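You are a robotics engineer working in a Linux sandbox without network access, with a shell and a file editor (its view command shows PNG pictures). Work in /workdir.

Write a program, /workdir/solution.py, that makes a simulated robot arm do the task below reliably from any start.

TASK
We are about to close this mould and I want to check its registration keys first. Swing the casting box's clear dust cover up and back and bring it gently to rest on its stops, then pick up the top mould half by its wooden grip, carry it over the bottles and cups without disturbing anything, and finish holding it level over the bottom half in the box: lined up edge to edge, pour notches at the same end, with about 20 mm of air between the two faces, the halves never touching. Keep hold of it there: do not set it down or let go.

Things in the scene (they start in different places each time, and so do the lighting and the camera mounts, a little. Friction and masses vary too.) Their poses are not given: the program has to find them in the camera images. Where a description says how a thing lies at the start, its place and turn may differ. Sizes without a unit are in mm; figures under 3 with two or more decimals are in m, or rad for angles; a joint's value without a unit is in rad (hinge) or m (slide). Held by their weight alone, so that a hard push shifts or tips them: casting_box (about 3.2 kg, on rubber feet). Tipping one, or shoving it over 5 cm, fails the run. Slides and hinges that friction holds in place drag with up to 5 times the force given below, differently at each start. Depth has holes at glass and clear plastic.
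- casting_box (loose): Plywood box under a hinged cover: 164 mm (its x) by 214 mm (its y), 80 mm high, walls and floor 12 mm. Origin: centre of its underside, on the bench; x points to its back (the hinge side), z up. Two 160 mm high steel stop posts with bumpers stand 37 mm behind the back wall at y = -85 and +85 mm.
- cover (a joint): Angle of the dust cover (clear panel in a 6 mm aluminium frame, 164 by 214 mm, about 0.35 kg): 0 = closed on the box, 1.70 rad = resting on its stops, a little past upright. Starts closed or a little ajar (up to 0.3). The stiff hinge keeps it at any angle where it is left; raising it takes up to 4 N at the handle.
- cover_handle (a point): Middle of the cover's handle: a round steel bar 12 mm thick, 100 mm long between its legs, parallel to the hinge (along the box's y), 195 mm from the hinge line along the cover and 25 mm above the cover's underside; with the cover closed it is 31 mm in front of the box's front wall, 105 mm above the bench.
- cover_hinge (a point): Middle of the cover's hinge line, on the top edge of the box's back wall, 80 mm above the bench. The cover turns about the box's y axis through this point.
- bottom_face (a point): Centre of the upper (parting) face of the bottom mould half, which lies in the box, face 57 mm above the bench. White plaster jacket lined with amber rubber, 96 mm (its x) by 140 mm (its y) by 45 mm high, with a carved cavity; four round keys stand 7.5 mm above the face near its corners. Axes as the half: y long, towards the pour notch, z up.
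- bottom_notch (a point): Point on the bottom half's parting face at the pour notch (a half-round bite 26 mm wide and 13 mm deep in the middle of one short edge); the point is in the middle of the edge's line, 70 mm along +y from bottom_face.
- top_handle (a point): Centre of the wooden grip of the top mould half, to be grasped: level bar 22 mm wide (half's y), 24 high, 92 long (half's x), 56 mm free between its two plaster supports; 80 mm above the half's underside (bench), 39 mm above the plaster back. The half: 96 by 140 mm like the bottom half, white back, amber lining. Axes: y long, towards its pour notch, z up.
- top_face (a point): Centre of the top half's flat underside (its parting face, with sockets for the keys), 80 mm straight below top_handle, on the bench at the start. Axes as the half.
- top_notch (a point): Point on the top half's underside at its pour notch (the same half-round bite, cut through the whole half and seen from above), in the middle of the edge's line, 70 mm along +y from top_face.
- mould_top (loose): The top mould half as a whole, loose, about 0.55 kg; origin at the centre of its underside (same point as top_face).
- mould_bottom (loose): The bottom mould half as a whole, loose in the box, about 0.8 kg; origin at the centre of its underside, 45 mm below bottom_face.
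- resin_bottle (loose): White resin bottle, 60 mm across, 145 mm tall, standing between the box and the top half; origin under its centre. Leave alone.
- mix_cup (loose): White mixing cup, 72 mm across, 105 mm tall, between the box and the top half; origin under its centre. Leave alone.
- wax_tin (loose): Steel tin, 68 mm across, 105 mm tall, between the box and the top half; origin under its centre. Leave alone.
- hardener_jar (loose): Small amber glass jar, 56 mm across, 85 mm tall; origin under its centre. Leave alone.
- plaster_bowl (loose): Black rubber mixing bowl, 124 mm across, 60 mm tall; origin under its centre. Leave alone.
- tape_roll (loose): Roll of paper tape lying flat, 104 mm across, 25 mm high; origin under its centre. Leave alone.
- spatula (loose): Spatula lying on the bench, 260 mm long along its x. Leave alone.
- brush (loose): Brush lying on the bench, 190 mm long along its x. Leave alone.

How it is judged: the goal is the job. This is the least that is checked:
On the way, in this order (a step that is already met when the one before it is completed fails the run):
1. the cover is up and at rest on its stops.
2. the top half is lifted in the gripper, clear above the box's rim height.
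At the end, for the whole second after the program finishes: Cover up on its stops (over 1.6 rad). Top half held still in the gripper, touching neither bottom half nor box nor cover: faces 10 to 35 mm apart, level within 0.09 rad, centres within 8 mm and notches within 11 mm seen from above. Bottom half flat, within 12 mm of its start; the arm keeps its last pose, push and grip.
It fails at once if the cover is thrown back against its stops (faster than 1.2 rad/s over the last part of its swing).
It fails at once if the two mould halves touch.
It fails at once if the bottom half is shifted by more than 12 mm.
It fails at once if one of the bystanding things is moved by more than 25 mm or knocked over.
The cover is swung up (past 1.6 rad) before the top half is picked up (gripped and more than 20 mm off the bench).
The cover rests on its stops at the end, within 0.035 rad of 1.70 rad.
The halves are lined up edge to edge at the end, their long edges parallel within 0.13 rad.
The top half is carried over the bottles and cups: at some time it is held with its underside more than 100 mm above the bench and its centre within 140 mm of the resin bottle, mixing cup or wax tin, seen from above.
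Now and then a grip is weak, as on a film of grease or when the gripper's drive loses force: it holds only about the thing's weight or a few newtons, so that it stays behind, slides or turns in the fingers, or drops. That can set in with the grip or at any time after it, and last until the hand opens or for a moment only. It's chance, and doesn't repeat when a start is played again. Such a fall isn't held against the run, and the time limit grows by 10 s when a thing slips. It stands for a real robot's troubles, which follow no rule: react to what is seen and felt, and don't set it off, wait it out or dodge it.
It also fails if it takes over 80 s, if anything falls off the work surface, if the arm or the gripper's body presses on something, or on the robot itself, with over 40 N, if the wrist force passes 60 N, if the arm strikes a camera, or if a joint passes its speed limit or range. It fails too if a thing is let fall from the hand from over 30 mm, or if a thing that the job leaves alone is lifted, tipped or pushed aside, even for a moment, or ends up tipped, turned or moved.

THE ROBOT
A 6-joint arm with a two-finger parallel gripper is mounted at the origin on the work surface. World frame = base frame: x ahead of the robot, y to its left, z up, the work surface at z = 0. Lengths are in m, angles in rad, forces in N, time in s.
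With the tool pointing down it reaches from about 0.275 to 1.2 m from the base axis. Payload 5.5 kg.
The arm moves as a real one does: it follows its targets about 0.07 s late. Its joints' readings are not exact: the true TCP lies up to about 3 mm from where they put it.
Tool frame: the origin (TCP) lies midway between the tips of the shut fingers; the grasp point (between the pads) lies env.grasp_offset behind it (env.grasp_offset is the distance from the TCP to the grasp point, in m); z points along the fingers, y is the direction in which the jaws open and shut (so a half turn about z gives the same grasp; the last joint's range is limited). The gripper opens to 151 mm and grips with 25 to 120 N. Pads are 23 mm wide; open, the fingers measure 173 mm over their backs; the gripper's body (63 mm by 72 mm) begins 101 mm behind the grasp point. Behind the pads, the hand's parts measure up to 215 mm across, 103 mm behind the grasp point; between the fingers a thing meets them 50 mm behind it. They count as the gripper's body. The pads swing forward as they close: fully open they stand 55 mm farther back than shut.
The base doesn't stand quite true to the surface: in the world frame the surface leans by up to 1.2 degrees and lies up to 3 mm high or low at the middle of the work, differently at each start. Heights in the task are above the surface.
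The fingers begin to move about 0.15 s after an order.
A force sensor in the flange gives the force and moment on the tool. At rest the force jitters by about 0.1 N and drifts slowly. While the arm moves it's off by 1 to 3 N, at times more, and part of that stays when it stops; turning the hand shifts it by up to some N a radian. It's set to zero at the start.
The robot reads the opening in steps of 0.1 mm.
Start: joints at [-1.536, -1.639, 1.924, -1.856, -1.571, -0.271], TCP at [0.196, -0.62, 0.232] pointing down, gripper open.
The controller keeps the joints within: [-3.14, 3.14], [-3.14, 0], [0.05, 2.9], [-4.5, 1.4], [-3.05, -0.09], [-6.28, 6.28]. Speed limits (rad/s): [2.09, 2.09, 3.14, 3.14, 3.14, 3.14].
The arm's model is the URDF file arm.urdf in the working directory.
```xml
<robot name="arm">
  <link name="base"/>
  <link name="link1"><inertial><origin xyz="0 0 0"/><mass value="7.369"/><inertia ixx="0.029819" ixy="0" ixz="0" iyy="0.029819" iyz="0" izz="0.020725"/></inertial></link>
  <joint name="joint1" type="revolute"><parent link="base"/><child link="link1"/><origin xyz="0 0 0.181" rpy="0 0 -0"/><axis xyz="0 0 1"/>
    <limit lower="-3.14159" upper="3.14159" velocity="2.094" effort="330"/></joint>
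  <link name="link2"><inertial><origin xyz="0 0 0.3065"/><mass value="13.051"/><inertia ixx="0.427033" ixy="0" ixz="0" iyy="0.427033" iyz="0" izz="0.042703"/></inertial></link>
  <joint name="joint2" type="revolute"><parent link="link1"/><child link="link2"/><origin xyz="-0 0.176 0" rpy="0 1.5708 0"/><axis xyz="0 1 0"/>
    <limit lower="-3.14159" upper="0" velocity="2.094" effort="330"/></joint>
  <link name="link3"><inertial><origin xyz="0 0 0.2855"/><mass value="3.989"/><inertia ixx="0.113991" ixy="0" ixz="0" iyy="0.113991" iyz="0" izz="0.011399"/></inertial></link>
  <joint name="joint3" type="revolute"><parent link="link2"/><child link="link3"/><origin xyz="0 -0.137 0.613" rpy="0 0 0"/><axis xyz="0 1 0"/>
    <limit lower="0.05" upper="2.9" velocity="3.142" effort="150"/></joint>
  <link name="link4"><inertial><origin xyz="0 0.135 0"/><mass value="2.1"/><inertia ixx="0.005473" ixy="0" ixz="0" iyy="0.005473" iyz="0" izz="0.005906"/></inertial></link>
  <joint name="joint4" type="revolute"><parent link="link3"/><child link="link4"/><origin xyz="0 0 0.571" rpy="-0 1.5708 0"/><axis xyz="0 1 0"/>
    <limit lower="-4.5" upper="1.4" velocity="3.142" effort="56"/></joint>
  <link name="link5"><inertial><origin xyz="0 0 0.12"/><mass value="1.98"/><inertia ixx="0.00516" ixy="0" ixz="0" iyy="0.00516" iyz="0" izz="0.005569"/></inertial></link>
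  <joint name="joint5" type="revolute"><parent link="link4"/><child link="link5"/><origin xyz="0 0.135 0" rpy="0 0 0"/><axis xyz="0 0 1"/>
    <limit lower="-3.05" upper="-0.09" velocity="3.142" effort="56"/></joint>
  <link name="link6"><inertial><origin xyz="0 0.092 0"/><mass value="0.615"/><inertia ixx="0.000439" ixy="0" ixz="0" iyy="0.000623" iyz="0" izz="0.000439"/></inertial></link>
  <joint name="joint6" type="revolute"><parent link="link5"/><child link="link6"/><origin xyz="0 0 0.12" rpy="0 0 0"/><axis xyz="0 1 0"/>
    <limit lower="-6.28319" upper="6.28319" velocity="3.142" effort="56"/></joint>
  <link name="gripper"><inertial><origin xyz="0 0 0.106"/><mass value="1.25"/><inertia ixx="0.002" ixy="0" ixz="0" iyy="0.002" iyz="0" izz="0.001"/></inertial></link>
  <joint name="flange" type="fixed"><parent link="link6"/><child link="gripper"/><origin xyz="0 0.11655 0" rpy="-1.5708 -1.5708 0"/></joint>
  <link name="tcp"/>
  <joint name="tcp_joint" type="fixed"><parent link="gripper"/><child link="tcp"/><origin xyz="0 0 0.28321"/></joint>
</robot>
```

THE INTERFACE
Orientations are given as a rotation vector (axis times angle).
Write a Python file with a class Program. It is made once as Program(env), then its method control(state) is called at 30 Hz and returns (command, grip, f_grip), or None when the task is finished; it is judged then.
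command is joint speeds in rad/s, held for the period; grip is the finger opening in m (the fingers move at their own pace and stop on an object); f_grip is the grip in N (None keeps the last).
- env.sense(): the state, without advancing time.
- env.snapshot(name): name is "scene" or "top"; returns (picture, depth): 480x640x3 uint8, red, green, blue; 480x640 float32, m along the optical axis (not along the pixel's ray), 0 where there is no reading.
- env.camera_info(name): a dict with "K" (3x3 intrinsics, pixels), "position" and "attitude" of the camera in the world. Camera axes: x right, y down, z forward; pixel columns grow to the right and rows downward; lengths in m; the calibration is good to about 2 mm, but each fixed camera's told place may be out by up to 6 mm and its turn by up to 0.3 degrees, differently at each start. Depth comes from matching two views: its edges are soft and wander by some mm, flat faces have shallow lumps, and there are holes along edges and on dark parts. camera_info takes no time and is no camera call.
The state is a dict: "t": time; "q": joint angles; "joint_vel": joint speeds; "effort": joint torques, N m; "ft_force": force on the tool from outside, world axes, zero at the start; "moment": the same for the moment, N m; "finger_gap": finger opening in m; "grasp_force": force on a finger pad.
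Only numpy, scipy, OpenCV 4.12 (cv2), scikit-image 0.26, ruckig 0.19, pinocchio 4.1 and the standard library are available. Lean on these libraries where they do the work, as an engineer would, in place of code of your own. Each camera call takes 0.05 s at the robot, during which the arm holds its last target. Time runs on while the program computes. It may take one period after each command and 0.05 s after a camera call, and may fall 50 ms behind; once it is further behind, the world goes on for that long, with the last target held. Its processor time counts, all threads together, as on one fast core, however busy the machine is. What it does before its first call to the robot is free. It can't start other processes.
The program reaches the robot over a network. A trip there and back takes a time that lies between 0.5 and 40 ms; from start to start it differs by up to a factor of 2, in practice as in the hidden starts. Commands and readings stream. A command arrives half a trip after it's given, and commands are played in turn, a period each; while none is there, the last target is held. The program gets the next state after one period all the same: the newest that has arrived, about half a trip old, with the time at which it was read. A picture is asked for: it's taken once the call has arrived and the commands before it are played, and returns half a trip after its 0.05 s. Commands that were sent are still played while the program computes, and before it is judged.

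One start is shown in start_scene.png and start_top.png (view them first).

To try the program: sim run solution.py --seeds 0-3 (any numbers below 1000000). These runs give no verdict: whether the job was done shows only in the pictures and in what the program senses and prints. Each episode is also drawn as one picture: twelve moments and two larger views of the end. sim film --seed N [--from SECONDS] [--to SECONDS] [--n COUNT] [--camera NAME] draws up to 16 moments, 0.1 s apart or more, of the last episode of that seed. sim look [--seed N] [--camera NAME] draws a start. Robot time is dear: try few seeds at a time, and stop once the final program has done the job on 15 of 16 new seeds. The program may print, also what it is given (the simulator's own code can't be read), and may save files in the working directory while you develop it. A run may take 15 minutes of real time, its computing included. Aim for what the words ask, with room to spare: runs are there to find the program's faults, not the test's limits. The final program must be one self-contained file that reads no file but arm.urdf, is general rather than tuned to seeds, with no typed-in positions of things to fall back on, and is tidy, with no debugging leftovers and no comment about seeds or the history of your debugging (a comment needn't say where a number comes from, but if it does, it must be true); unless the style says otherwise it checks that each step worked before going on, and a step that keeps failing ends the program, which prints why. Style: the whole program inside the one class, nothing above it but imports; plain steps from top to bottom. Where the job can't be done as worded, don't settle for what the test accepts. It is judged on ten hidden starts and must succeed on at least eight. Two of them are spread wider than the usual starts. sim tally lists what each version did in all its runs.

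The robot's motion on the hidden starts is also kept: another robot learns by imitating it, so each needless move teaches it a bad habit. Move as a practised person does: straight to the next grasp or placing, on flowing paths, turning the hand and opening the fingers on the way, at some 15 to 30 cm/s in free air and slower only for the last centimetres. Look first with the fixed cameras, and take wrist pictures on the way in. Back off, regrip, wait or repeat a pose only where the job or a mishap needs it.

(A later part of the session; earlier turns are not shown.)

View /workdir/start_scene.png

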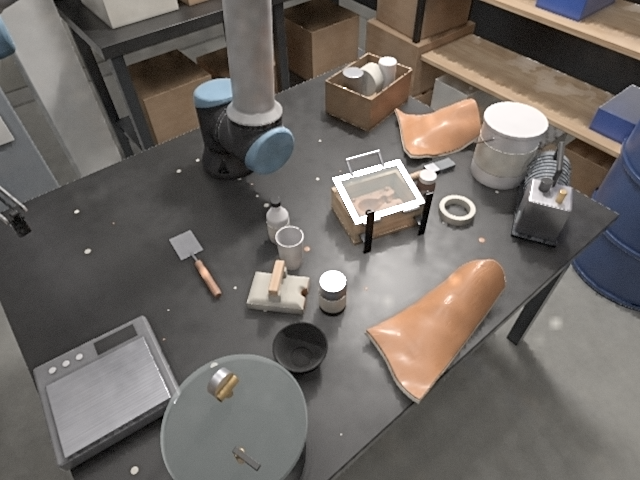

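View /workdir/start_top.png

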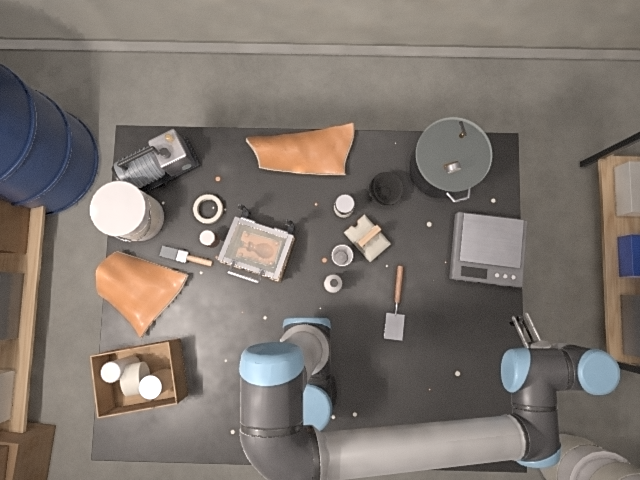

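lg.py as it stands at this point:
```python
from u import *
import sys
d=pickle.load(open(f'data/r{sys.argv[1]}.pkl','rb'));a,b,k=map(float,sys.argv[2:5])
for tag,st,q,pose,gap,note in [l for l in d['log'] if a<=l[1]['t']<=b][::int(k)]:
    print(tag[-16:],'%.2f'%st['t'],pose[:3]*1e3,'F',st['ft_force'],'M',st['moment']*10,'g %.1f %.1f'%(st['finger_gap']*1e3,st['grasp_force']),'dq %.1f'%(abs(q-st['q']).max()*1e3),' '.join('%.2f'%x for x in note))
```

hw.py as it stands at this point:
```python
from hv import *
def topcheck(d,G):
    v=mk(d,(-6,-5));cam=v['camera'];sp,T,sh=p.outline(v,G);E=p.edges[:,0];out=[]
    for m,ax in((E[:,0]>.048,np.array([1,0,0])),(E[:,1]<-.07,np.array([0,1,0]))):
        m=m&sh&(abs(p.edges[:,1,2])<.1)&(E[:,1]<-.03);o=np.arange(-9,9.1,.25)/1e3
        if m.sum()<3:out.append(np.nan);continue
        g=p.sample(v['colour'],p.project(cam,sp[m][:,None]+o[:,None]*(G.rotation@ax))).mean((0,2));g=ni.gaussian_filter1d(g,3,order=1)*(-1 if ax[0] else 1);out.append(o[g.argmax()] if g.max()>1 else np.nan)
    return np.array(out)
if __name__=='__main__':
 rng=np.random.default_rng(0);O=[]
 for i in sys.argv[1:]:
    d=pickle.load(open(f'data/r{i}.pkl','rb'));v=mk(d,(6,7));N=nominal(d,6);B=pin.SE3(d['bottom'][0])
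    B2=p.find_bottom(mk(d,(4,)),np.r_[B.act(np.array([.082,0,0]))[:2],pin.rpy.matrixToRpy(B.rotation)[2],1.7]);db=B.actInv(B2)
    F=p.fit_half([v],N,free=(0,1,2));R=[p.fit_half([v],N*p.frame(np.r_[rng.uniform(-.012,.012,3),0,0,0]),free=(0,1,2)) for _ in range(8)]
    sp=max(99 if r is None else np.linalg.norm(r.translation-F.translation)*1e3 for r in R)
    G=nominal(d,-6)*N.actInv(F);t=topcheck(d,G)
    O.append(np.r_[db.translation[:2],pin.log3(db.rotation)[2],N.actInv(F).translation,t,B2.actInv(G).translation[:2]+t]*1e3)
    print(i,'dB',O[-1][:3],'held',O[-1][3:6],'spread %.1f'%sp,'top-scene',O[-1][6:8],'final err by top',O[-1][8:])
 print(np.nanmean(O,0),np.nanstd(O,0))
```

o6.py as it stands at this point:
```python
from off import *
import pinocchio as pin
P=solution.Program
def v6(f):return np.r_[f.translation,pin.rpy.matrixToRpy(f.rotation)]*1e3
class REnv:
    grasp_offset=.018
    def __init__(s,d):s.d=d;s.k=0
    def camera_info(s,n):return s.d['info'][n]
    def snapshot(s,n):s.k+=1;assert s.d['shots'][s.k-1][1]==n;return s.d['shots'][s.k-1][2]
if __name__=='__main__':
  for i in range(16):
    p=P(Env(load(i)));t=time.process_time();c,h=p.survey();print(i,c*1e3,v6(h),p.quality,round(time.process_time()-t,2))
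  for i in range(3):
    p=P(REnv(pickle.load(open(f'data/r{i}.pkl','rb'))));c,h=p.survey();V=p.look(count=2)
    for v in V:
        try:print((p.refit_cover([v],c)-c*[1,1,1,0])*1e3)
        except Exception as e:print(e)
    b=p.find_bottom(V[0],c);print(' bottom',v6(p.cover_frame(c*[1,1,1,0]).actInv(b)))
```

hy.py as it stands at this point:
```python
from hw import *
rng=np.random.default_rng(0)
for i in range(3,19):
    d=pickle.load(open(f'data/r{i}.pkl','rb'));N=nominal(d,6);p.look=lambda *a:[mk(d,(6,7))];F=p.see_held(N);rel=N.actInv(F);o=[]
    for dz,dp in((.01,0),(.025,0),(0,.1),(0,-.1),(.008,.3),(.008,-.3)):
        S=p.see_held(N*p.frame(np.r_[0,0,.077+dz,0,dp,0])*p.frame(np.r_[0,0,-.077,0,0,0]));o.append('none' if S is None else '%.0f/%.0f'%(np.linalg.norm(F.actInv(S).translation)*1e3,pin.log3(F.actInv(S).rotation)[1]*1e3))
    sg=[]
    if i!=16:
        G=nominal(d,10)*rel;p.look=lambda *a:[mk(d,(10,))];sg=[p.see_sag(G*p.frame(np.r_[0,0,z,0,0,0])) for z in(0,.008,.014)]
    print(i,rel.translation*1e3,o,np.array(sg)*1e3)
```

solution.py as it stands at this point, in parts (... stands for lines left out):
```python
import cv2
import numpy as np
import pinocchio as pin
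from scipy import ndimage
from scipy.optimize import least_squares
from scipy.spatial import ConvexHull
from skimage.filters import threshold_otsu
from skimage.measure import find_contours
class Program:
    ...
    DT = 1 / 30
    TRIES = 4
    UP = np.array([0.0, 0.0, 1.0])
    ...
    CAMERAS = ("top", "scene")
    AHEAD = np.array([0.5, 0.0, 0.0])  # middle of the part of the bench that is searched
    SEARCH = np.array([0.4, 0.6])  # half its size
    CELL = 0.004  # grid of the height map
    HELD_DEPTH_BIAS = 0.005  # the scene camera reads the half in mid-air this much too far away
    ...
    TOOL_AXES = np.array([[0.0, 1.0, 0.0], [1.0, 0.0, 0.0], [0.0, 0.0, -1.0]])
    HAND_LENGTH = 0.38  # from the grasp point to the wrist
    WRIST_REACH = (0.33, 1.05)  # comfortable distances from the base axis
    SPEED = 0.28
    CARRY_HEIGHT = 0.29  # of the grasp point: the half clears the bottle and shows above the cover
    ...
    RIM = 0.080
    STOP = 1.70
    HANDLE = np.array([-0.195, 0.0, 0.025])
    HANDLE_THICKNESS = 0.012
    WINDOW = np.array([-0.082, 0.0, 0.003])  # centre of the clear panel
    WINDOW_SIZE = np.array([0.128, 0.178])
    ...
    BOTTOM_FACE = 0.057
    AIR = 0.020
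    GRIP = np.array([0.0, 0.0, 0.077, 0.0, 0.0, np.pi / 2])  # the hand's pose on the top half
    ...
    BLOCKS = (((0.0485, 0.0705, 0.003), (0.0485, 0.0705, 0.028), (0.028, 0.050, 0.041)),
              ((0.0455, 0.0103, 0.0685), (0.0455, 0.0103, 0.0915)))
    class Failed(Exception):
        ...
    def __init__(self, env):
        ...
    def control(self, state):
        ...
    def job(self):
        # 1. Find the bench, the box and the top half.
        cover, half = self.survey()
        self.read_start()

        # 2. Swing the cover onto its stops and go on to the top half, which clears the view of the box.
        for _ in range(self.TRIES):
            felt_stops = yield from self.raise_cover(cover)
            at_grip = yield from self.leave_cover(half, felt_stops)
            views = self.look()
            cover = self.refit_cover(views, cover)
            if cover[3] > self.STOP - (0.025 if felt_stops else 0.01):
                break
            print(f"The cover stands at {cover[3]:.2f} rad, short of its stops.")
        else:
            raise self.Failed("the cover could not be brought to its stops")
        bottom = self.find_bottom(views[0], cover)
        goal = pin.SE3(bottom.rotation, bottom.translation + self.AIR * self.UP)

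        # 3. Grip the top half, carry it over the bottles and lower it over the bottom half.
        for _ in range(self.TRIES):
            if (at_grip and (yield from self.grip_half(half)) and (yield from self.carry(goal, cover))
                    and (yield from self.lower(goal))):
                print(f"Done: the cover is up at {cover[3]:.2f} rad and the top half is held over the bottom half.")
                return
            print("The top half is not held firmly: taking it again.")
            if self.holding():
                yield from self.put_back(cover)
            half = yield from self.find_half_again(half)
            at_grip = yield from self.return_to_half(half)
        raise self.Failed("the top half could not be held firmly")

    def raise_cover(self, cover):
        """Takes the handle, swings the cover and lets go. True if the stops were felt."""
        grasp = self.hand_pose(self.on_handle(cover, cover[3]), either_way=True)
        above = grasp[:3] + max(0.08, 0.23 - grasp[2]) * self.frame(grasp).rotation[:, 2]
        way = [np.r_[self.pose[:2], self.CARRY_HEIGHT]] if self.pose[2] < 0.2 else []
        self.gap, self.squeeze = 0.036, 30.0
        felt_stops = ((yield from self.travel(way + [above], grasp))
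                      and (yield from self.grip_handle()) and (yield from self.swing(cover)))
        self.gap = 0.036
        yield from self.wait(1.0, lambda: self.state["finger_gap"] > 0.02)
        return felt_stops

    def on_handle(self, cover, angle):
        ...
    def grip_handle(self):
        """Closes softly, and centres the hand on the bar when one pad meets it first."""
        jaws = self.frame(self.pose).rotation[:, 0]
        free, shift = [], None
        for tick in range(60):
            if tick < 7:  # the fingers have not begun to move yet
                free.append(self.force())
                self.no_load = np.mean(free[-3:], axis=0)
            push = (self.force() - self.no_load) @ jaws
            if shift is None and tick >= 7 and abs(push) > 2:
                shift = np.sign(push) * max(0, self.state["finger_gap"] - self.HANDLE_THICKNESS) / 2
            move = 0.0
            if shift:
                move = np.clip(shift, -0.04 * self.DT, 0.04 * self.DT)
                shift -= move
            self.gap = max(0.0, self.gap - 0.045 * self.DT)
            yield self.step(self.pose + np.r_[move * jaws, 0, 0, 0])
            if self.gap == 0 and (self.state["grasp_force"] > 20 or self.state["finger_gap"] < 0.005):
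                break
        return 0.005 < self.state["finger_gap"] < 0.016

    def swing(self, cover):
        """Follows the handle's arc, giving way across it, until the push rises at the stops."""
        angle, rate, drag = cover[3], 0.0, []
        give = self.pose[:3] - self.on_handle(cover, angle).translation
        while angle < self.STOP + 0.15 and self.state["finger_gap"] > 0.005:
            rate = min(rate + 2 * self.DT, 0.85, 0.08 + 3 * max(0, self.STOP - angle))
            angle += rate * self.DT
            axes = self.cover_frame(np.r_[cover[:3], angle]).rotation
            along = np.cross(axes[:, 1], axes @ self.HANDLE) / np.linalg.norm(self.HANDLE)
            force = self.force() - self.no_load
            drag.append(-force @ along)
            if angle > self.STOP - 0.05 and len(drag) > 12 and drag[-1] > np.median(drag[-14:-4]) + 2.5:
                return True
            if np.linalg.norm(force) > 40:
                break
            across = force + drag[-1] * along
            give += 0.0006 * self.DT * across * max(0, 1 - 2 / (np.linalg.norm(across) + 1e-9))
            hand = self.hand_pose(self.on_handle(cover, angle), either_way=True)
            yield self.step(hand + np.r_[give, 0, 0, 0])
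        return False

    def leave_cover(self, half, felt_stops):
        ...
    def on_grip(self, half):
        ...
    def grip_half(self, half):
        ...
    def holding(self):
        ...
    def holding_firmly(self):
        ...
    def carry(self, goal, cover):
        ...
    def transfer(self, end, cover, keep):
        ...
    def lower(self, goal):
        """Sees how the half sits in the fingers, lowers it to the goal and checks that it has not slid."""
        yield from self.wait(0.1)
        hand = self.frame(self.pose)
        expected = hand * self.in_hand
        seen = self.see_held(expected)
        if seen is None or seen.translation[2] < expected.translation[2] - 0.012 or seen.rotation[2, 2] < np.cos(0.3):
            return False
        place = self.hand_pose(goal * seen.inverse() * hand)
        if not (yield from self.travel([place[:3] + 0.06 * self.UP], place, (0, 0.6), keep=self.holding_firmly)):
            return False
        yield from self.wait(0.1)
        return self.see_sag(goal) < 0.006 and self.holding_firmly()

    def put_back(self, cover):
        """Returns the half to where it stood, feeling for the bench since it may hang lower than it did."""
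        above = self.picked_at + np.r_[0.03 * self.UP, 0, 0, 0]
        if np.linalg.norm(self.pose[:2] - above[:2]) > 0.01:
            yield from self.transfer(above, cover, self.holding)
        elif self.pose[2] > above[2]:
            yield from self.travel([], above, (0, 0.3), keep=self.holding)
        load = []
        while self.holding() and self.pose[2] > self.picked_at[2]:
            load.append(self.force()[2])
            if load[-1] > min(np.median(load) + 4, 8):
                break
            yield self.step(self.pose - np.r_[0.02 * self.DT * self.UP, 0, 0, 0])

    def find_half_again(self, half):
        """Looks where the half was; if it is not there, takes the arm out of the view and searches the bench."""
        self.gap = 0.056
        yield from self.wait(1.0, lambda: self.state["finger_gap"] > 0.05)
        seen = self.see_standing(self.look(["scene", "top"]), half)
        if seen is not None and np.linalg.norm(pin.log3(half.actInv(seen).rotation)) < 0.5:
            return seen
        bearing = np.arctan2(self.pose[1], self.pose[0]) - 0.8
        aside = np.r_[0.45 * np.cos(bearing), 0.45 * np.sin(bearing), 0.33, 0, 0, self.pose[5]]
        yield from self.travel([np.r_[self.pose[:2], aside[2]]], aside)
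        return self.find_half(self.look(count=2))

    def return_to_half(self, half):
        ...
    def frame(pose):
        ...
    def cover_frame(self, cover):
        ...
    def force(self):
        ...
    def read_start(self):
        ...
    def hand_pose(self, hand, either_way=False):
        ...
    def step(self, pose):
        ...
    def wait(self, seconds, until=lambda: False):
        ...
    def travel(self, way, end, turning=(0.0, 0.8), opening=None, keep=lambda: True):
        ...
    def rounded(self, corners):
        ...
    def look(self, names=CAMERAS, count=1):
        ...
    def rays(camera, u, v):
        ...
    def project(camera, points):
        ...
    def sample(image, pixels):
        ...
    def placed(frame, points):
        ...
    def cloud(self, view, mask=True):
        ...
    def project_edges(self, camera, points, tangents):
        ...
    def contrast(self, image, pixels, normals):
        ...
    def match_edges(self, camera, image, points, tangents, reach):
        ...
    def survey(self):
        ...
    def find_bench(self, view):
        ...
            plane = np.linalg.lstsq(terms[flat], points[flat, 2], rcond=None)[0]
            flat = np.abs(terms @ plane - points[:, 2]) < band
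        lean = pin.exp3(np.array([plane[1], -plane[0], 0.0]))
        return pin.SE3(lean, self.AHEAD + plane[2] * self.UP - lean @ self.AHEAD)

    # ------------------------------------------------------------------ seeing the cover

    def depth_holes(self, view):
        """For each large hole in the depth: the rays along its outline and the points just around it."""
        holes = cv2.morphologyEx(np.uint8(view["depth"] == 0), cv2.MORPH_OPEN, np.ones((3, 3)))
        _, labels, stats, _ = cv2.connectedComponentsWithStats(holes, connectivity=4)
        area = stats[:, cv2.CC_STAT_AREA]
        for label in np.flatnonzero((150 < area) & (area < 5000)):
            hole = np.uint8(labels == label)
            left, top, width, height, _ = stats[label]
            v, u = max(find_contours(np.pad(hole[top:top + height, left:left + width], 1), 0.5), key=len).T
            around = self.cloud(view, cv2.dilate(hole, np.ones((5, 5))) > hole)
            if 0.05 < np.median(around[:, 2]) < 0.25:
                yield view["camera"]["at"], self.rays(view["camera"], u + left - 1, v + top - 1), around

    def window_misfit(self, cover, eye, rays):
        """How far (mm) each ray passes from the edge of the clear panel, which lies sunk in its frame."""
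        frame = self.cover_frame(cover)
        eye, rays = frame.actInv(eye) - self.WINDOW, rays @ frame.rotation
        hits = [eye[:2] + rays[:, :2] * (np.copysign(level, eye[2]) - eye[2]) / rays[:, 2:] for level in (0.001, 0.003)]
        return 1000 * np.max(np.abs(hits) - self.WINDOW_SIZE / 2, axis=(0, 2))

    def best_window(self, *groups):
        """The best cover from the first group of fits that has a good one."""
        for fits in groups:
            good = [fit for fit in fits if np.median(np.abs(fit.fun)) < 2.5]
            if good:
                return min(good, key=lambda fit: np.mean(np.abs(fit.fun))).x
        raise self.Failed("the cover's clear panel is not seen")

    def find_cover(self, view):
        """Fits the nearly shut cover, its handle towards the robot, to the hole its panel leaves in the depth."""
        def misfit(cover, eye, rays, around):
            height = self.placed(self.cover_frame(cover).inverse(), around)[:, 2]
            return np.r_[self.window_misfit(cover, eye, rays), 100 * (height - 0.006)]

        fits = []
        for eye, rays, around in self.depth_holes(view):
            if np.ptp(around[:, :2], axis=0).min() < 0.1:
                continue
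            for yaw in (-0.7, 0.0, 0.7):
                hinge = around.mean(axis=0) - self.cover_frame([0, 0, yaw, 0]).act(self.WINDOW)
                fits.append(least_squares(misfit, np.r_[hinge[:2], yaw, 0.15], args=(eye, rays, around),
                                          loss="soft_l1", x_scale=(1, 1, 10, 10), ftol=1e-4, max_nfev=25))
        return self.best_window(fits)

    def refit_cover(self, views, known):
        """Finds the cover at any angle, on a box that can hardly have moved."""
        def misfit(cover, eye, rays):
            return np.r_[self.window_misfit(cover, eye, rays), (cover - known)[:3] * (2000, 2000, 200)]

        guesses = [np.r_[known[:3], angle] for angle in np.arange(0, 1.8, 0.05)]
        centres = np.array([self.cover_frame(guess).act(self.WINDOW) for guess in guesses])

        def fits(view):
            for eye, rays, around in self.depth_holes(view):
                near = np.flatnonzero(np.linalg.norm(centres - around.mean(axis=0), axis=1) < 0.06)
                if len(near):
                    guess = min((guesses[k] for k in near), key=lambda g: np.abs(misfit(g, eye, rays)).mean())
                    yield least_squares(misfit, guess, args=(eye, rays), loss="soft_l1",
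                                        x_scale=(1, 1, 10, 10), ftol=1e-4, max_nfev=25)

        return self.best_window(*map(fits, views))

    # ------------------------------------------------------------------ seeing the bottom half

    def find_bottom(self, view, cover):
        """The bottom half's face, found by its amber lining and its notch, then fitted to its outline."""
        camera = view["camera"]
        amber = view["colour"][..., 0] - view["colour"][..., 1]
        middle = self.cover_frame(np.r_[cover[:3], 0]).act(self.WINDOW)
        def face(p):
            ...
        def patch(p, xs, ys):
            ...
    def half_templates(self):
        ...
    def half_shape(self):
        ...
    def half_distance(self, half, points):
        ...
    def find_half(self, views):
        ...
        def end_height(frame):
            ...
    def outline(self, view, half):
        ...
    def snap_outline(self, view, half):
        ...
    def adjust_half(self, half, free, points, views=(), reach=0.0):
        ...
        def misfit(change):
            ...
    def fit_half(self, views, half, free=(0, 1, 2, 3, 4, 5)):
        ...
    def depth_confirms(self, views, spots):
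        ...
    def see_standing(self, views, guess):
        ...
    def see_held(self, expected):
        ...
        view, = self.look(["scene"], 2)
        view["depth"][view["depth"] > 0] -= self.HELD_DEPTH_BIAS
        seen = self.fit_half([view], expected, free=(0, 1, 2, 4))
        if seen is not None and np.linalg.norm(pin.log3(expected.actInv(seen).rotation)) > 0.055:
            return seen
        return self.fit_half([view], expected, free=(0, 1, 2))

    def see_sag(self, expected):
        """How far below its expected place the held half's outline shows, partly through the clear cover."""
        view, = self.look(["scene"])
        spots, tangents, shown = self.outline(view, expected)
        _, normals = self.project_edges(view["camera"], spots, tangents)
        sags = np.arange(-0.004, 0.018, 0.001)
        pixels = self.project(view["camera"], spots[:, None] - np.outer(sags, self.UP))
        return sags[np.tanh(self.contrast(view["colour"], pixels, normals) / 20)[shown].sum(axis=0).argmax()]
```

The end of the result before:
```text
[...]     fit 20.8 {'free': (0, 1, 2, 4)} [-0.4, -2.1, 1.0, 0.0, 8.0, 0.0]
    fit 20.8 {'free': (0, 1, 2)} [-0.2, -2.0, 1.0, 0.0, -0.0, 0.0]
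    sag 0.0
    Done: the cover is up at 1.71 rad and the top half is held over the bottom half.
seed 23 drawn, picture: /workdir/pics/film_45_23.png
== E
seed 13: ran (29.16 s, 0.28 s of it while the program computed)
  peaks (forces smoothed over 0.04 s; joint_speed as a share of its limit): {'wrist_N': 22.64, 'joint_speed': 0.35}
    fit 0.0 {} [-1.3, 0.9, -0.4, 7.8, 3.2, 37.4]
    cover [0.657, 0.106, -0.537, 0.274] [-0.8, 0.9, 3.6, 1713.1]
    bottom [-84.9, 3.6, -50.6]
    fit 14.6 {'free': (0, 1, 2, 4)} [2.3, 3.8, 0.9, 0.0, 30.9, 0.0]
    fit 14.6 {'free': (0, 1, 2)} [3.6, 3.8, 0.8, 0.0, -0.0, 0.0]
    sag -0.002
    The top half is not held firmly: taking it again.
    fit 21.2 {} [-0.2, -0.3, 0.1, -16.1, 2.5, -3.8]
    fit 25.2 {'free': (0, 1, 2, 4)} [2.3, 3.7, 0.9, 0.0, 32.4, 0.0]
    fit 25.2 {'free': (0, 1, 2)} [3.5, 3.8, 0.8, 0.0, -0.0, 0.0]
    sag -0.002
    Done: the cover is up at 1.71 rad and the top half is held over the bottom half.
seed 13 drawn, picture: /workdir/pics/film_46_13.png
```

```bash
cd /workdir; python lg.py 20 5.2 7.2 2; echo; python lg.py 22 4.6 8.6 4 | cut -c1-110; cat > hz.py <<'E'
from hw import *
T=[]
for i,c in((16,[0.634, 0.212, 0.402, 0]),(22,[0.651, 0.127, 0.081,0]),(21,[0.591, 0.035, -0.367,0]),(23,[0.688, 0.04, -0.194,0])):
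    d=pickle.load(open(f'data/r{i}.pkl','rb'));v=mk(d,(4,));c=np.array(c)
    for w in(v,mk(d,(5,))):
        try:print(i,p.refit_cover([w],c)*1e3)
        except Exception as e:print(e)
    u=p.project(v['camera'],np.r_[c[:2],.12]).astype(int)-48;sl=np.s_[u[1]:u[1]+96,u[0]:u[0]+96];im=v['colour'][sl][...,::-1].copy();im[v['depth'][sl]==0]*=(.5,1,.5)
    im=cv2.resize(im.astype('u1'),(480,480),interpolation=0);c[3]=1.7
    for q in (p.project(v['camera'],p.placed(p.cover_frame(c),p.HANDLE+np.outer(np.linspace(-.05,.05,9),[0,1,0])))-u+.5)*5:cv2.circle(im,tuple(q.astype(int).tolist()),2,(0,0,255),-1)
    T.append(im)
d=pickle.load(open('data/r21.pkl','rb'));N=nominal(d,8);p.look=lambda *a:[mk(d,(8,9))];F=p.see_held(N);G=nominal(d,10)*N.actInv(F)
U=[draw(mk(d,k),X,48)[:,:480] for k,X in(((8,9),F),((10,),G),((-1,),G),((-2,),G))]
cv2.imwrite('b.png',np.vstack([np.hstack(T),np.hstack(U)]))
E
rm b.png; python hz.py; python lg.py 23 15.5 17 2 | cut -c1-110
```

View /workdir/b.png

```text
over/grip_handle 5.21 [480.3 194.1 118.1] F [-11.    0.6   6.8] M [ 3.1 50.9 -0.7] g 17.3 6.4 dq 5.9 
over/grip_handle 5.28 [480.3 194.1 118. ] F [-3.2  0.5  2.5] M [ 2.2 21.2 -0.3] g 14.1 2.3 dq 2.3 
over/grip_handle 5.34 [480.3 194.1 118. ] F [-5.6  0.7  5.3] M [ 1.8 29.8 -0.4] g 11.2 9.5 dq 0.6 
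over/grip_handle 5.41 [480.3 194.1 118. ] F [-4.9  0.4  4.6] M [ 1.9 27.2 -0.3] g 9.9 29.6 dq 0.7 
aise_cover/swing 5.47 [480.3 194.1 119.4] F [-4.9  0.6  4.1] M [ 2.2 25.9 -0.3] g 9.9 29.5 dq 6.7 
aise_cover/swing 5.54 [481.  194.1 122.4] F [ 4.3  1.6 -8. ] M [ 5.9 -4.5  0.7] g 9.8 29.9 dq 19.6 
aise_cover/swing 5.61 [482.2 194.  127. ] F [ 4.   1.5 -7.9] M [ 4.7 -4.1  0.6] g 9.8 29.9 dq 33.3 
aise_cover/swing 5.67 [483.9 193.9 133.3] F [ 1.9  0.8 -8. ] M [3.5 1.8 0.4] g 9.8 30.0 dq 46.1 
aise_cover/swing 5.74 [486.4 193.8 141.3] F [-0.1  0.6 -8.2] M [2.6 8.1 0. ] g 9.8 30.0 dq 58.1 
aise_cover/swing 5.81 [489.8 193.5 150.7] F [-1.5  0.6 -8.9] M [ 2.  15.1 -0.1] g 9.8 30.0 dq 69.2 
aise_cover/swing 5.88 [494.1 193.3 161. ] F [-4.1  0.7 -7.4] M [ 1.6 25.  -0.3] g 9.8 30.2 dq 76.0 
aise_cover/swing 5.94 [498.9 192.9 171. ] F [-9.2  0.1 -5.4] M [ 1.1 40.9 -0.6] g 9.8 30.4 dq 75.6 
aise_cover/swing 6.01 [504.1 192.6 180.9] F [-11.8   0.4  -3.1] M [ 0.8 51.  -0.5] g 9.8 30.6 dq 73.4 
aise_cover/swing 6.08 [509.8 192.2 190.5] F [-13.2   0.5  -1.7] M [ 1.  57.  -0.4] g 9.8 30.7 dq 71.3 
aise_cover/swing 6.14 [516.  191.7 199.7] F [-13.1   0.4   0.5] M [ 1.1 56.1 -0.3] g 9.8 30.6 dq 69.5 
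aise_cover/swing 6.21 [522.9 191.3 208.4] F [-1.8  0.1 -2.5] M [ 0.7  9.8 -0.2] g 16.2 2.0 dq 68.5 
aise_cover/swing 6.28 [530.4 190.8 216.6] F [-4.1  1.6 -3.8] M [ 1.3 13.5 -0.4] g 25.4 2.4 dq 67.4 
aise_cover/swing 6.34 [538.3 190.2 224.5] F [-8.7  0.9 -0.1] M [ 1.9 33.  -0.3] g 26.1 4.9 dq 65.9 
aise_cover/swing 6.41 [546.4 189.7 232.1] F [-13.2   1.2   4.2] M [ 2.1 54.1 -0.3] g 26.1 7.7 dq 64.3 
ave_cover/travel 6.47 [550.4 189.4 236.1] F [-38.9   0.9  25.9] M [  6.  172.8  -0.4] g 20.3 22.5 dq 42.3 
ave_cover/travel 6.54 [550.7 189.4 237.9] F [-11.1   0.9   6.5] M [ 4.3 51.3 -0.4] g 9.6 21.1 dq 10.3 
ave_cover/travel 6.61 [551.6 189.3 244.1] F [  3.8   0.5 -10.8] M [  3.  -26.   -0.2] g 8.4 32.2 dq 13.4 
ave_cover/travel 6.67 [553.2 188.9 256.3] F [ 2.1  0.6 -3.9] M [-0.6 -9.4 -0.1] g 14.7 0.0 dq 28.3 
ave_cover/travel 6.74 [554.8 186.8 272.4] F [ 1.9  2.  -2.9] M [ 0.4 -9.4 -0.4] g 25.3 0.0 dq 39.0 
ave_cover/travel 6.81 [554.8 180.9 288.2] F [ 2.8  1.9 -1.3] M [ 1.9 -9.8 -0.7] g 35.2 0.0 dq 41.6 
ave_cover/travel 6.88 [552.4 170.1 300.1] F [2.5 2.3 0.8] M [  3.3 -10.1  -1.2] g 35.9 0.0 dq 34.9 
ave_cover/travel 6.94 [547.8 155.2 307.1] F [2.7 1.9 2.3] M [ 3.5 -9.8 -1.2] g 35.9 0.0 dq 30.7 
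ave_cover/travel 7.01 [541.8 138.3 310.1] F [3.2 2.  3.5] M [ 2.2 -9.3 -0.9] g 35.9 0.0 dq 37.5 
ave_cover/travel 7.08 [535.2 120.9 310.7] F [2.8 1.6 0.7] M [ 0.7 -8.9 -0.4] g 35.9 0.0 dq 40.7 
ave_cover/travel 7.14 [528.5 103.5 310.2] F [3.1 0.5 0.4] M [-0.  -8.8 -0.4] g 35.9 0.0 dq 42.5 

over/grip_handle 4.62 [457.2 111.6 108.4] F [0.3 0.2 0.7] M [-0.3  3.9  0. ] g 26.1 0.0 dq 0.0 
over/grip_handle 4.75 [457.2 111.6 108.4] F [-0.2  0.1  0.9] M [-0.4  3.8  0. ] g 20.1 0.0 dq 0.0 
over/grip_handle 4.88 [457.2 111.6 108.4] F [0.1 0.1 0.8] M [-0.4  3.9  0. ] g 14.1 0.0 dq 0.0 
over/grip_handle 5.02 [457.5 111.6 108.4] F [-2.   0.6  4.4] M [1.1 9.8 0.4] g 9.7 30.5 dq 0.2 
aise_cover/swing 5.15 [458.3 111.7 112.7] F [ 6.3 -1.  -8.6] M [ -5.1 -17.9  -0.5] g 9.6 30.0 dq 18.5 
aise_cover/swing 5.28 [460.9 111.8 123.8] F [ 3.5 -1.6 -9.2] M [-4.5 -8.  -0.5] g 9.6 30.0 dq 42.9 
aise_cover/swing 5.42 [465.9 112.2 141.4] F [-1.  -1.  -8.9] M [-5.   7.6 -0.2] g 9.6 30.1 dq 64.4 
aise_cover/swing 5.55 [474.  112.8 162.1] F [-5.9 -0.5 -6.1] M [-4.9 27.7  0. ] g 9.6 30.3 dq 70.8 
aise_cover/swing 5.68 [484.1 113.6 182. ] F [-13.2  -1.3  -3.3] M [-4.7 45.   0. ] g 9.6 30.5 dq 67.3 
aise_cover/swing 5.82 [496.2 114.6 200.7] F [-12.3  -1.3  -1.4] M [-2.1 43.9 -0.3] g 9.6 30.4 dq 64.5 
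aise_cover/swing 5.95 [510.3 115.8 217.9] F [-12.9   0.5   0. ] M [ 0.3 44.1 -0.6] g 9.6 30.3 dq 63.7 
aise_cover/swing 6.08 [526.3 117.1 233.4] F [-13.5   0.8   1.3] M [ 0.6 39.8 -1. ] g 9.6 30.0 dq 64.5 
aise_cover/swing 6.22 [543.9 118.6 246.9] F [-13.2  -0.    3.8] M [-0.2 40.  -1.2] g 9.6 30.0 dq 65.1 
aise_cover/swing 6.35 [562.9 120.2 258.5] F [-12.2  -0.5   5.2] M [ 0.3 37.  -1.3] g 9.6 29.8 dq 65.8 
aise_cover/swing 6.48 [583.1 122.  267.7] F [-13.    1.7   6.3] M [ 1.1 37.7 -2. ] g 9.6 29.9 dq 66.5 
aise_cover/swing 6.62 [604.2 123.7 274.7] F [-11.6  -0.7   9. ] M [-0.1 36.6 -1.7] g 9.6 29.8 dq 67.2 
aise_cover/swing 6.75 [625.9 125.6 279.2] F [-10.7   0.3   9.3] M [ 0.7 32.1 -2.3] g 9.6 29.8 dq 67.9 
aise_cover/swing 6.88 [648.  127.4 281.2] F [-9.6  0.3 10.8] M [ 0.9 32.6 -2.9] g 9.6 29.8 dq 68.7 
aise_cover/swing 7.02 [667.5 129.  281.2] F [-5.9  1.1 15. ] M [ 1.2 37.8 -3.7] g 9.6 30.1 dq 58.6 
aise_cover/swing 7.15 [680.3 130.1 280.5] F [-5.4  0.6 15.2] M [ 0.8 29.1 -3.4] g 9.6 29.8 dq 39.5 
aise_cover/swing 7.28 [688.7 130.9 279.6] F [-5.7  0.3  9.7] M [ 0.  17.5 -2. ] g 9.5 29.6 dq 26.1 
aise_cover/swing 7.42 [694.2 131.3 278.7] F [-5.7  0.1  7.7] M [-0.  12.7 -1.3] g 9.5 29.7 dq 17.4 
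aise_cover/swing 7.55 [697.7 131.6 278.1] F [-6.9 -0.1  6.7] M [-0.5  9.4 -0.9] g 9.5 29.7 dq 11.5 
aise_cover/swing 7.68 [700.1 131.8 277.6] F [-6.6  0.   6.1] M [-0.4  7.1 -0.7] g 9.5 29.7 dq 7.7 
aise_cover/swing 7.82 [702.1 132.  277.1] F [-7.   0.2  5.6] M [-0.9  5.9 -0. ] g 9.5 29.7 dq 7.0 
aise_cover/swing 7.95 [704.1 132.2 276.6] F [-6.6  0.2  6.1] M [-1.   5.6  0.1] g 9.5 29.8 dq 7.1 
aise_cover/swing 8.08 [706.2 132.4 276.1] F [-7.  -0.1  6. ] M [-1.1  5.8  0.2] g 9.5 29.8 dq 7.1 
raise_cover/wait 8.22 [706.7 132.4 275.9] F [-14.6  -1.3  10.2] M [-4.5 38.6  1. ] g 9.4 30.3 dq 1.8 
raise_cover/wait 8.35 [706.7 132.4 275.9] F [-0.6  0.2  1.1] M [  1.7 -24.2  -0.1] g 15.8 0.0 dq 1.5 
ave_cover/travel 8.48 [708.4 132.5 279.9] F [-1.7  0.1  0.7] M [  1.7 -23.7  -0.2] g 35.4 0.0 dq 10.0 
16 [ 637.   213.1  402.5 1681.8]
the cover's clear panel is not seen
22 [ 654.4  127.5   81.8 1679.8]
the cover's clear panel is not seen
21 [ 590.    36.2 -366.9 1714.8]
21 [ 592.2   35.6 -369.2 1691.9]
23 [ 687.2   40.5 -191.1 1711.6]
23 [ 689.2   40.2 -193.5 1695.5]
job/put_back 15.50 [ 468.5 -359.4   96.3] F [-1.7 -4.1 -5.6] M [ 0.   0.1 -1.4] g 19.5 70.4 dq 4.5 
job/put_back 15.57 [ 468.5 -359.4   95. ] F [-1.5 -4.1 -6.2] M [ 0.1  0.1 -1.3] g 19.5 70.4 dq 4.5 
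job/put_back 15.63 [ 468.5 -359.4   93.7] F [-2.  -4.3 -5.9] M [ 0.2  0.  -1.5] g 19.5 70.4 dq 4.5 
job/put_back 15.70 [ 468.5 -359.4   92.3] F [-2.3 -4.2 -6.3] M [ 0.2  0.2 -1.5] g 19.5 70.4 dq 4.5 
job/put_back 15.77 [ 468.5 -359.4   91. ] F [-1.9 -4.5 -6.3] M [ 0.3  0.2 -1.6] g 19.5 70.4 dq 4.5 
job/put_back 15.83 [ 468.5 -359.4   89.7] F [-2.2 -4.5 -6.3] M [ 0.2  0.2 -1.6] g 19.5 70.4 dq 4.6 
job/put_back 15.90 [ 468.5 -359.4   88.3] F [-1.7 -4.8 -5.8] M [ 0.2  0.1 -1.5] g 19.5 70.4 dq 4.6 
job/put_back 15.97 [ 468.5 -359.4   87. ] F [-1.8 -4.6 -5.8] M [ 0.1  0.2 -1.5] g 19.5 70.4 dq 4.6 
job/put_back 16.03 [ 468.5 -359.4   85.7] F [-1.1 -4.7 -6.5] M [ 0.1  0.2 -1.3] g 19.5 70.4 dq 4.6 
job/put_back 16.10 [ 468.5 -359.4   84.3] F [-1.  -4.8 -6.2] M [ 0.2  0.2 -1.3] g 19.5 70.4 dq 4.6 
job/put_back 16.17 [ 468.5 -359.4   83. ] F [-1.2 -4.5 -6.3] M [ 0.2  0.1 -1.4] g 19.5 70.4 dq 4.6 
job/put_back 16.23 [ 468.5 -359.4   81.7] F [-1.  -4.3 -6.1] M [ 0.1  0.2 -1.3] g 19.5 70.4 dq 4.6 
job/put_back 16.30 [ 468.5 -359.4   80.3] F [-1.3 -4.6 -6.2] M [ 0.2  0.2 -1.3] g 19.5 70.4 dq 4.6 
job/put_back 16.37 [ 468.5 -359.4   79. ] F [-1.4 -5.1 -6.3] M [ 0.1  0.2 -1.4] g 19.5 70.4 dq 4.6 
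job/put_back 16.43 [ 468.5 -359.4   77.7] F [-1.4 -4.8 -6.1] M [ 0.2  0.1 -1.4] g 19.5 70.4 dq 4.6 
job/put_back 16.50 [ 468.5 -359.4   76.3] F [-1.5 -4.6 -6.1] M [ 0.1  0.1 -1.5] g 19.5 70.4 dq 4.6 
_half_again/wait 16.57 [ 468.5 -359.4   76.3] F [-7.1  2.7 26.3] M [29.9 22.1 -1.2] g 19.6 75.5 dq 1.6 
_half_again/wait 16.63 [ 468.5 -359.4   76.3] F [-6.9  2.4 22.8] M [27.4 20.5 -1.2] g 19.6 75.0 dq 1.2 
_half_again/wait 16.70 [ 468.5 -359.4   76.3] F [-0.6 -5.5 -2.3] M [-3.4 -3.3 -1.4] g 21.1 28.8 dq 1.0 
_half_again/wait 16.77 [ 468.5 -359.4   76.3] F [-1.3 -4.6 -0.1] M [ 0.6  0.3 -1.3] g 31.2 0.0 dq 0.2 
_half_again/wait 16.83 [ 468.5 -359.4   76.3] F [-1.1 -4.5  0.3] M [ 0.5  0.2 -1.3] g 41.8 0.0 dq 0.1 
n_to_half/travel 16.90 [ 468.5 -359.4   76.3] F [-1.5 -4.5  0.3] M [ 0.5  0.2 -1.3] g 52.5 0.0 dq 0.0
```

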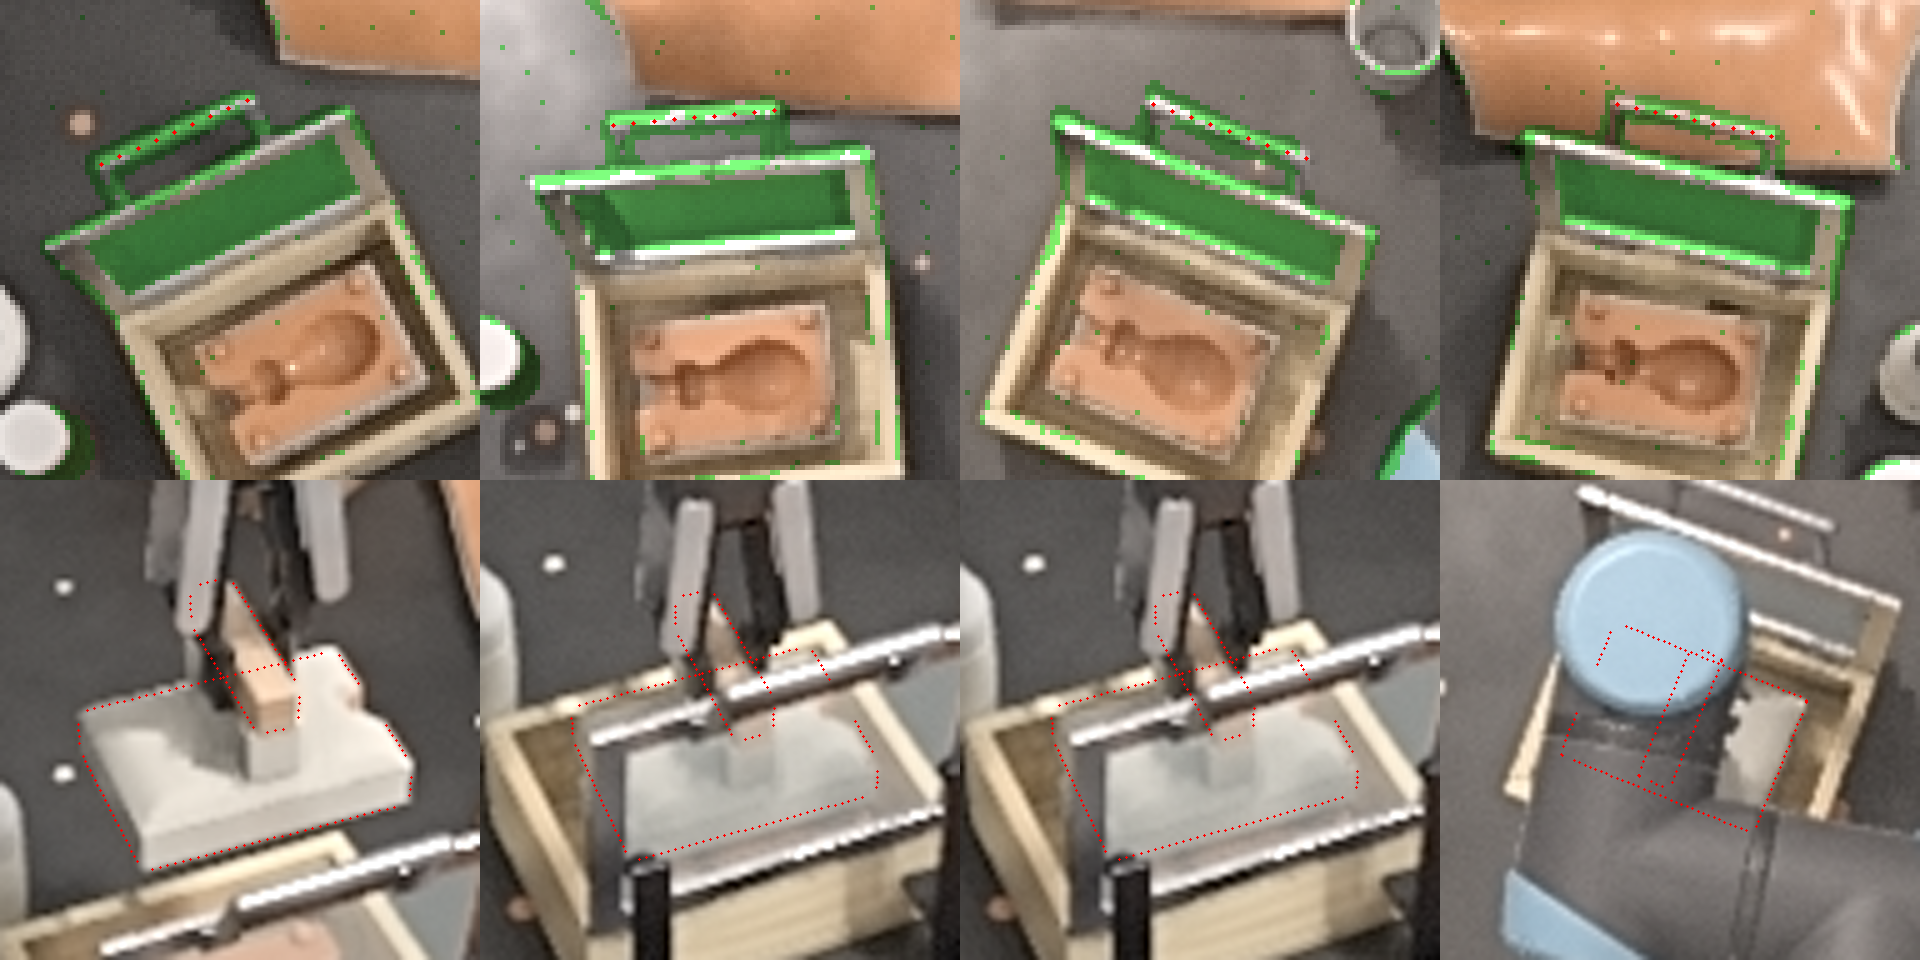

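```bash
cd /workdir; python - <<'E'
s=open('solution.py').read()
def rep(a,b,new):
    global s
    i=s.index(a);j=s.index(b,i) if b else len(s);s=s[:i]+new+s[j:]
def sub(a,b):
    global s
    assert a in s,a
    s=s.replace(a,b)
rep("    def depth_holes","    # ------------------------------------------------------------------ seeing the bottom",'''    def depth_holes(self, view):
        """For each large hole in the depth: the rays along its outline and the points just around it."""
        holes = cv2.morphologyEx(np.uint8(view["depth"] == 0), cv2.MORPH_OPEN, np.ones((3, 3)))
        _, labels, stats, _ = cv2.connectedComponentsWithStats(holes, connectivity=4)
        area = stats[:, cv2.CC_STAT_AREA]
        for label in np.flatnonzero((500 < area) & (area < 5000)):
            hole = np.uint8(labels == label)
            v, u = max(find_contours(hole, 0.5), key=len).T
            yield self.rays(view["camera"], u, v), self.cloud(view, cv2.dilate(hole, np.ones((5, 5))) > hole)

    def find_cover(self, view):
        """Fits the nearly shut cover, its handle towards the robot, to the hole its panel leaves in the depth."""
        def misfit(cover, rays, around):
            frame = self.cover_frame(cover)
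            eye, rays = frame.actInv(view["camera"]["at"]) - self.WINDOW, rays @ frame.rotation
            # The panel lies sunk in its frame, so a ray must pass the opening at two levels.
            hits = [eye[:2] + rays[:, :2] * (level - eye[2]) / rays[:, 2:] for level in (0.001, 0.003)]
            off_edge = np.max(np.abs(hits) - self.WINDOW_SIZE / 2, axis=(0, 2))
            off_frame = self.placed(frame.inverse(), around)[:, 2] - 0.006
            return np.r_[off_edge / 0.001, off_frame / 0.01]

        fits = []
        for rays, around in self.depth_holes(view):
            for yaw in (-0.7, 0.0, 0.7) if 0.05 < np.median(around[:, 2]) < 0.18 else ():
                hinge = around.mean(axis=0) - self.cover_frame([0, 0, yaw, 0]).act(self.WINDOW)
                fits.append(least_squares(misfit, np.r_[hinge[:2], yaw, 0.15], args=(rays, around),
                                          loss="soft_l1", x_scale=(1, 1, 10, 10), ftol=1e-4, max_nfev=25))
        fits = [fit for fit in fits if np.median(np.abs(fit.fun)) < 2.5 and abs(fit.x[2]) < np.pi / 2]
        if not fits:
            raise self.Failed("the cover's clear panel is not seen")
        return min(fits, key=lambda fit: np.mean(np.abs(fit.fun))).x

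    def see_cover_angle(self, views, cover):
        """The angle at which the panel falls on holes in the depth and the handle on edges in the pictures."""
        angles = np.arange(0, self.STOP + 0.08, 0.005)
        frames = [self.cover_frame(np.r_[cover[:3], angle]) for angle in angles]
        grid = np.mgrid[-0.48:0.48:15j, -0.45:0.45:7j].reshape(2, -1).T * self.WINDOW_SIZE
        panel = self.WINDOW + np.c_[grid, np.zeros(len(grid))]
        bar = self.HANDLE + np.linspace((0, -0.04, 0), (0, 0.04, 0), 20)
        panel, bar = (np.array([self.placed(frame, points) for frame in frames]) for points in (panel, bar))
        along = frames[0].rotation[:, 1]
        score = np.zeros(len(angles))
        for view in views:
            camera = view["camera"]
            score += 4 * self.sample(np.float32(view["depth"] == 0), self.project(camera, panel)).mean(axis=1)
            side = np.cross(bar - camera["at"], along)
            side *= self.HANDLE_THICKNESS / 2 / np.linalg.norm(side, axis=2, keepdims=True)
            _, normals = self.project_edges(camera, bar.mean(axis=1), along)
            for edge in (bar + side, bar - side):
                score += np.tanh(self.contrast(view["colour"], self.project(camera, edge), normals) / 100).mean(axis=1)
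        return angles[score.argmax()]

''')
sub("cover = self.refit_cover(views, cover)","cover[3] = self.see_cover_angle(views, cover)")
sub("(0.025 if felt_stops else 0.01)","(0.028 if felt_stops else 0.008)")
sub('''        return 0.005 < self.state["finger_gap"] < 0.016
''','''        return self.holding_handle()

    def holding_handle(self):
        return 0.006 < self.state["finger_gap"] < self.HANDLE_THICKNESS + 0.002
''')
sub('self.STOP + 0.15 and self.state["finger_gap"] > 0.005','self.STOP + 0.15 and self.holding_handle()')
sub('''            if np.linalg.norm(force) > 40:
                break
            across = force + drag[-1] * along
''','''            across = force + drag[-1] * along
            if drag[-1] > 35 or np.linalg.norm(across) > 25:
                break
''')
sub('lambda: self.state["finger_gap"] > 0.02)','lambda: self.state["finger_gap"] > 0.02 and self.state["grasp_force"] < 1)')
rep("        load = []\n","    def find_half_again",'''        yield from self.wait(0.1)
        seen = self.fit_half(self.look(["scene"]), self.frame(self.pose) * self.in_hand, free=(0, 1, 2, 4))
        if seen is not None and self.holding():
            air = seen.translation[2] - (self.frame(self.picked_at) * self.in_hand).translation[2]
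            air -= 0.005 + 0.05 * abs(seen.rotation[2, 0])
            if air > 0:
                yield from self.travel([], self.pose - np.r_[air * self.UP, 0, 0, 0], keep=self.holding)
        load = []
        while self.holding() and self.pose[2] > self.picked_at[2]:
            load.append(self.force()[2])
            if load[-1] > min(np.median(load) + 4, 8):
                break
            yield self.step(self.pose - np.r_[0.008 * self.DT * self.UP, 0, 0, 0])

''')
rep("    def see_sag",None,'''    def has_sagged(self, expected):
        """True if the held half's outline, seen partly through the cover, clearly shows below its expected place."""
        view, = self.look(["scene"])
        spots, tangents, shown = self.outline(view, expected)
        _, normals = self.project_edges(view["camera"], spots, tangents)
        sags = np.arange(-3, 18) / 1000
        pixels = self.project(view["camera"], spots[:, None] - np.outer(sags, self.UP))
        score = np.tanh(self.contrast(view["colour"], pixels, normals) / 20)[shown].sum(axis=0)
        self.ratio = score[sags >= 0.007].max() / score[sags <= 0.003].max()
        return score[sags >= 0.007].max() > 1.15 * score[sags <= 0.003].max()
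''')
sub("return self.see_sag(goal) < 0.006 and self.holding_firmly()","return self.holding_firmly() and not self.has_sagged(goal)")
open('solution.py','w').write(s)
s=open('wrap.txt').read();s=s[:s.index("    def refit_cover")];open('wrap.txt','w').write(s)
s=open('fault.txt').read().replace('see_sag','has_sagged');open('fault.txt','w').write(s)
E
cat > hy.py <<'E'
from hw import *
from o6 import REnv
for i in [*range(3,19),20,21,22,23]:
    d=pickle.load(open(f'data/r{i}.pkl','rb'));q=solution.Program(REnv(d));c,h=q.survey();V=q.look();o=[q.see_cover_angle(x,c) for x in(V,V[:1],V[1:])]+[q.see_cover_angle([mk(d,(0,)),mk(d,(2,))],c)-c[3]];sg=[]
    if i!=16:
        k=6 if i in(*range(3,13),14,15,17,18) else len(d['shots'])-9;f=10 if k==6 else k+2
        N=nominal(d,k);p.look=lambda *a:[mk(d,(k,k+1))];G=nominal(d,f)*N.actInv(p.see_held(N));p.look=lambda *a:[mk(d,(f,))]
        for z in(0,.008,.014):p.has_sagged(G*p.frame(np.r_[0,0,z,0,0,0]));sg.append(p.ratio*100)
    print(i,np.array(o)*1e3,np.array(sg))
E
export OMP_NUM_THREADS=1 OPENBLAS_NUM_THREADS=1; python hy.py
```

```text
3 [1715.  1655.  1710.     7.4] [ 67.6 144.9 130.3]
4 [1695.  1690.  1700.    12.9] [ 74.1 104.3 134.5]
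5 [1670.  1640.  1725.     8.2] [ 77.8 107.3 137.6]
6 [1675.  1670.  1675.     5.2] [ 70.4 124.1 141.8]
7 [1710.  1710.  1745.     4.1] [ 68.9 118.5 162.1]
8 [1695. 1700. 1735.    4.] [ 67.5 121.3 163.6]
9 [1705.  1650.  1745.   104.5] [ 82.3 107.5 129.5]
10 [1695.  1695.  1740.   -39.1] [ 75.  133.  132.4]
11 [1670.  1670.  1735.     9.7] [ 71.4 113.8 142.9]
12 [1705.  1705.  1700.     4.8] [ 66.3 122.2 146.9]
13 [1655.  1695.  1660.     1.5] [ 66.2 121.8 185.4]
14 [1695.  1655.  1740.     1.6] [ 73.5 110.9 144.3]
15 [1700.  1700.  1740.     8.2] [ 75.9 109.5 159.7]
16 [1710.  1700.  1760.   -15.7] []
17 [1670.  1695.  1730.    26.6] [ 71.  112.2 143.8]
18 [1695.  1695.  1740.     1.4] [ 63.6 116.6 156.3]
20 [ 815.   815.  1000.    -4.6] [ 74.7 112.1 140.8]
21 [1665.  1540.  1735.    11.4] [ 99.9 173.7 147.3]
22 [1715.  1715.  1745.    12.7] [ 72.  116.5 157.7]
23 [1695.  1545.  1710.    -4.7] [ 69.3 111.1 181.2]
```

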